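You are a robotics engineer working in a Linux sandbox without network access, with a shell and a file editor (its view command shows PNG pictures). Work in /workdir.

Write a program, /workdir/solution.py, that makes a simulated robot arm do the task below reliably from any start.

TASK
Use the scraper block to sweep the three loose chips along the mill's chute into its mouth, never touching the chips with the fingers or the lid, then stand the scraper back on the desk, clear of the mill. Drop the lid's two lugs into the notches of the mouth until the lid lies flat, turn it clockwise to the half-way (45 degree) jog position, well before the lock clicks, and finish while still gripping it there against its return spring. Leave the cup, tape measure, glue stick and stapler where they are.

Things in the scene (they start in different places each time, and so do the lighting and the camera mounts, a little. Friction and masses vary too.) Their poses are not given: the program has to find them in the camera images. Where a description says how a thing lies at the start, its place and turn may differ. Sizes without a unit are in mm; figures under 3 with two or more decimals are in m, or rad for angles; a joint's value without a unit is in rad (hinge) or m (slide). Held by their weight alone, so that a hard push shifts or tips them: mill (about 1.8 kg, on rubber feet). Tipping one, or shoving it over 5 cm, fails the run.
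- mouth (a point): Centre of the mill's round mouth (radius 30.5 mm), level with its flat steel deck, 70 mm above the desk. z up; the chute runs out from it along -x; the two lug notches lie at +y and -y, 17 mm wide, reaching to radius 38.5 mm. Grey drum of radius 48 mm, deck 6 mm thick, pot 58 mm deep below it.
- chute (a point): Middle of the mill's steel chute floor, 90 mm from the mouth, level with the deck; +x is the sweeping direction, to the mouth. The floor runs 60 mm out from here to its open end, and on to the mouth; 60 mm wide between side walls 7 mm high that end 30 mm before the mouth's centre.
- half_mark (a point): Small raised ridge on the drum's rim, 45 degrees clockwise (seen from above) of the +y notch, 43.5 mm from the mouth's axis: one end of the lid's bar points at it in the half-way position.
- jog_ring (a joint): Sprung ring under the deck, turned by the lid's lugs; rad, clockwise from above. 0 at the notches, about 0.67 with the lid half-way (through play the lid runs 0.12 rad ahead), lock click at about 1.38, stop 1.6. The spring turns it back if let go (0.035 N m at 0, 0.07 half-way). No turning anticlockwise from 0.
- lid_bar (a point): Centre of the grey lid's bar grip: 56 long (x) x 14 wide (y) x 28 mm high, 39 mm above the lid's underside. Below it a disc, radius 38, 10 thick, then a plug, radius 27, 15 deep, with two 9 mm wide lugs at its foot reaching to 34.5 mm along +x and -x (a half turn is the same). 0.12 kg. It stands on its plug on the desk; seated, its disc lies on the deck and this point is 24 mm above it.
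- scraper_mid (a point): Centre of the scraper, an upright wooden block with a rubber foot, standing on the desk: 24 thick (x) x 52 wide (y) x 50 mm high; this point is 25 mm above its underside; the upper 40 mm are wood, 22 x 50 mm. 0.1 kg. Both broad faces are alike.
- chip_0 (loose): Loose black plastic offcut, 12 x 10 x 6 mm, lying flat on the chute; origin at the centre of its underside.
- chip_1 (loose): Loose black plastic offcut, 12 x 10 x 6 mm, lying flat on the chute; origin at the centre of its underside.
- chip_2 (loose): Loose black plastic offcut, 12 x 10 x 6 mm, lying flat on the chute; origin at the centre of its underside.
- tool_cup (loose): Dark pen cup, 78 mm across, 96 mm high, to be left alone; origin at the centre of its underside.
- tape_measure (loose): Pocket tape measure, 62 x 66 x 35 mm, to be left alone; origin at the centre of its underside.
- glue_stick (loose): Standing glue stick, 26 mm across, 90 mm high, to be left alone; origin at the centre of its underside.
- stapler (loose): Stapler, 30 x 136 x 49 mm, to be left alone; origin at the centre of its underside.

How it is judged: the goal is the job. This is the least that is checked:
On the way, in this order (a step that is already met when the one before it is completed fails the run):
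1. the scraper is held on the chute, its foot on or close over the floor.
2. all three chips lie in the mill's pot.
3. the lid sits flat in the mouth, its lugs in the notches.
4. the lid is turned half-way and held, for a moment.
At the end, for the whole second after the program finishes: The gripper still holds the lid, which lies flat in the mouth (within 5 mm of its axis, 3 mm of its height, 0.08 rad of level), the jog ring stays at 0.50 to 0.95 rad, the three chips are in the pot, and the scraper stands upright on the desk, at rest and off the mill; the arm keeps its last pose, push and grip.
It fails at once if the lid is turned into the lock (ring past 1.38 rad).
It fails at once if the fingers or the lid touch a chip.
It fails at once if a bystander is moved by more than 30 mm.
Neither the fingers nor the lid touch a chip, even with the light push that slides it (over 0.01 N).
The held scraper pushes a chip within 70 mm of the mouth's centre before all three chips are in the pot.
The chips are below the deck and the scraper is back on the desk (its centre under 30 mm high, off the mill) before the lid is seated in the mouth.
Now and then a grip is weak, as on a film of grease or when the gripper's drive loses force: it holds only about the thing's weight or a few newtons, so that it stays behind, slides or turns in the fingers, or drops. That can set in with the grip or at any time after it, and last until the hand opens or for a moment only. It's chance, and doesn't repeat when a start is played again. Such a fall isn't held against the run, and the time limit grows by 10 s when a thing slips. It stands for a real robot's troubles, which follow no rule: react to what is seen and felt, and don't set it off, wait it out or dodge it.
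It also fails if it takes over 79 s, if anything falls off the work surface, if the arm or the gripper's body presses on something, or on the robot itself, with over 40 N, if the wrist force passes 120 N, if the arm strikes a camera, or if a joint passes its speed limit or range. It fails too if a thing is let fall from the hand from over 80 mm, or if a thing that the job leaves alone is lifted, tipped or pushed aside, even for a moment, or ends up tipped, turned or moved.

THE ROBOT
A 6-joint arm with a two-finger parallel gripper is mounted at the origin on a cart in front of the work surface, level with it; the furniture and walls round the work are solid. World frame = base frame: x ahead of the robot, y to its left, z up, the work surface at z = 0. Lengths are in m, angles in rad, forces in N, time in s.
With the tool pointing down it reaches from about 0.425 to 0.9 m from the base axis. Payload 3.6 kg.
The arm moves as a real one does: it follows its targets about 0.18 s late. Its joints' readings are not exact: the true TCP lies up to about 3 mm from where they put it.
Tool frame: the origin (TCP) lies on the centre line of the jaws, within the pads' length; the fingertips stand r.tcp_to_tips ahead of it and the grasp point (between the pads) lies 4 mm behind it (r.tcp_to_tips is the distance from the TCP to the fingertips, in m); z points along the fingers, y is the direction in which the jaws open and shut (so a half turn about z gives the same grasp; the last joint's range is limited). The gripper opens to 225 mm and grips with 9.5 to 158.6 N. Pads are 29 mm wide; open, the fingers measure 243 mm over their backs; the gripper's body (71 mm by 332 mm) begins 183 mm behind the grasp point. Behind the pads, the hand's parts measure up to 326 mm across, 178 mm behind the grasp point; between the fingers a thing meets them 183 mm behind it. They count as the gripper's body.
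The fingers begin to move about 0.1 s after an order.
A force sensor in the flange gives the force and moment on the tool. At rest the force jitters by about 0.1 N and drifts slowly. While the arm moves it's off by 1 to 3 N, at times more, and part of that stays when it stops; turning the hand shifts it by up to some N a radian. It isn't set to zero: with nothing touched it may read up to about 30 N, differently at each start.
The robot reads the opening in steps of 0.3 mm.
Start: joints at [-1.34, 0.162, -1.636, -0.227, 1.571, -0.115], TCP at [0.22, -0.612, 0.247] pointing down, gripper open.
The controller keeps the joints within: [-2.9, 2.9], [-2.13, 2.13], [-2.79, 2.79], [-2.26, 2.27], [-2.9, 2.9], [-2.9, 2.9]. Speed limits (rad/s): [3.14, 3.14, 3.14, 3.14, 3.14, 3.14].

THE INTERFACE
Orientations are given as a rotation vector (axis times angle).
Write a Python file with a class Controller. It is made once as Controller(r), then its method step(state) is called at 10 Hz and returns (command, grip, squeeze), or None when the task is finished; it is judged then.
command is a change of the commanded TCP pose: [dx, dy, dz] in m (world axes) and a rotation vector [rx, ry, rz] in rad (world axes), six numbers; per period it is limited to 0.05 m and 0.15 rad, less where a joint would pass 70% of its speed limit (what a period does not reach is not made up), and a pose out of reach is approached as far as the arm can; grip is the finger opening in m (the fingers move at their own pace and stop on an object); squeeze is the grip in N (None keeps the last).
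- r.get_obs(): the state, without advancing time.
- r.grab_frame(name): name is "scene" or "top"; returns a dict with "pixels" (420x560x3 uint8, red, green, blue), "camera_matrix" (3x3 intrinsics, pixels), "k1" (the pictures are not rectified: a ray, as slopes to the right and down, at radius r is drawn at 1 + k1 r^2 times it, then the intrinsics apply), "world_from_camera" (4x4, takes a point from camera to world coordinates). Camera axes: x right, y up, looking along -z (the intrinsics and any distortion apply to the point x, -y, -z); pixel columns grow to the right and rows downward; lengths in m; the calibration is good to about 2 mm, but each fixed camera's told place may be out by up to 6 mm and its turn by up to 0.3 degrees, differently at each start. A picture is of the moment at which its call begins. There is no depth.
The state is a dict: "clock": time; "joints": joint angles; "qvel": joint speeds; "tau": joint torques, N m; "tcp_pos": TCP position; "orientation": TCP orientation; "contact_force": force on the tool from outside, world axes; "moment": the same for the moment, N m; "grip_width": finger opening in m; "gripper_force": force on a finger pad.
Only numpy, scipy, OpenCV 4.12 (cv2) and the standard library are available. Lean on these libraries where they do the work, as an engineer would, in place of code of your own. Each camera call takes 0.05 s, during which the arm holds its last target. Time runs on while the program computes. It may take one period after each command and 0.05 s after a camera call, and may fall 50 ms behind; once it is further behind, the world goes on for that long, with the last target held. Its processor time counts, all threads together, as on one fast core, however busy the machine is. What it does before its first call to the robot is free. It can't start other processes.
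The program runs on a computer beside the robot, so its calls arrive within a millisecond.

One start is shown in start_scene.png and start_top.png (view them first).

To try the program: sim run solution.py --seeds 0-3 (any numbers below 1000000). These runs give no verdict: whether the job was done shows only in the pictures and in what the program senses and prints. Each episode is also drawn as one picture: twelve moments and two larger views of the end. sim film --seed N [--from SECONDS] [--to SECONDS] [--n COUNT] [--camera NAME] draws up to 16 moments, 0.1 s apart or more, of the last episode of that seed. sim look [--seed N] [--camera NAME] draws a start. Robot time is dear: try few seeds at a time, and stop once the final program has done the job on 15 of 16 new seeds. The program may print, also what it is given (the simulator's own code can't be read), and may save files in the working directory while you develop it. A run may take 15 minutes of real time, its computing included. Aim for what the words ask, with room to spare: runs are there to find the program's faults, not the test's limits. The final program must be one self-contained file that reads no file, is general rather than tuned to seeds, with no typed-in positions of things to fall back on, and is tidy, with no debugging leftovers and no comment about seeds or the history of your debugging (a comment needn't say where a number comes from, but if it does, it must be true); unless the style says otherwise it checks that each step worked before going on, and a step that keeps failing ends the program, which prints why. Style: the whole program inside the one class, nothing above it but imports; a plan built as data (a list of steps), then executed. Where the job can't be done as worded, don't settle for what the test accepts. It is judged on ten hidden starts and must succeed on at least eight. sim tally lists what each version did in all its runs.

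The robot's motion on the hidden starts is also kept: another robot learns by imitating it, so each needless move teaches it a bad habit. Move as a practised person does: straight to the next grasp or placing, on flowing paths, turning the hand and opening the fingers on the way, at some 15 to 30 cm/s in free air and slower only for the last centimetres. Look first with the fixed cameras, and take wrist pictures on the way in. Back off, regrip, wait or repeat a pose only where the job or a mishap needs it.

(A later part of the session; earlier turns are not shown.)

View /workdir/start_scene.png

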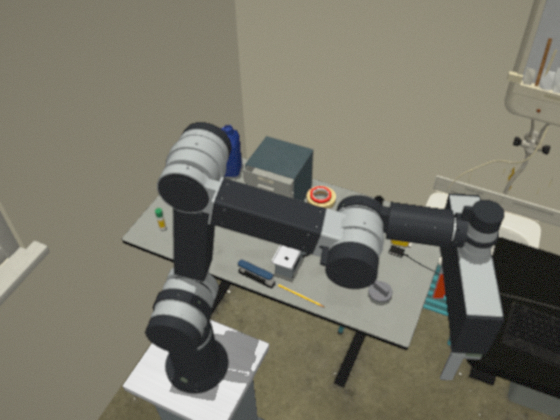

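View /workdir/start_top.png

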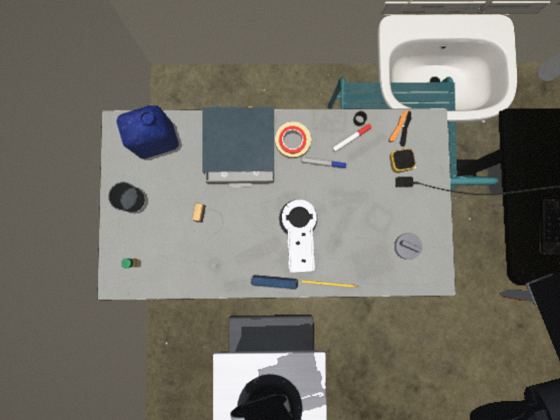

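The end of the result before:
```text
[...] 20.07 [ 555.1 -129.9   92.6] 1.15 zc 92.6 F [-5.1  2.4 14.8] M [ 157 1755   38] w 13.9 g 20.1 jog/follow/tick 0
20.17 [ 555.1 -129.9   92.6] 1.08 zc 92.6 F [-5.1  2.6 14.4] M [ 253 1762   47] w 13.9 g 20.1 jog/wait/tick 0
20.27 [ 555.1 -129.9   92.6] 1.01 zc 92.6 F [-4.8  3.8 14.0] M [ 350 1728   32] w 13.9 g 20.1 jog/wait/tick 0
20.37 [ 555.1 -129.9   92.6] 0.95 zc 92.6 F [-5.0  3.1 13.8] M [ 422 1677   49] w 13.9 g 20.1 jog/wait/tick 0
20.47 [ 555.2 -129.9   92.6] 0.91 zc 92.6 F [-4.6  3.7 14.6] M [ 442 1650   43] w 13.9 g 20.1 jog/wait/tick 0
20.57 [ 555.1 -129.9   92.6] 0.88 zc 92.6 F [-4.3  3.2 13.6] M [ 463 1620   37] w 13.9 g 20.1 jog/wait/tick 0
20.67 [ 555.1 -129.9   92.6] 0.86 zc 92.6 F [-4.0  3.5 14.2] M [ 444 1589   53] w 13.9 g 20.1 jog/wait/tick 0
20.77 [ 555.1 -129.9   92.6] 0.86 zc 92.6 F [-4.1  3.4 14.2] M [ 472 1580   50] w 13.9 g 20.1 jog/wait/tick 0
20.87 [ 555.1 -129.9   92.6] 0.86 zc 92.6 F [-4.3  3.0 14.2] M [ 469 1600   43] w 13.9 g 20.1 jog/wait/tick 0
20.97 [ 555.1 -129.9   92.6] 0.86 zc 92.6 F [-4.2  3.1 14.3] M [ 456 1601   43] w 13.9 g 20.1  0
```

View /workdir/pics/film_4_2.png

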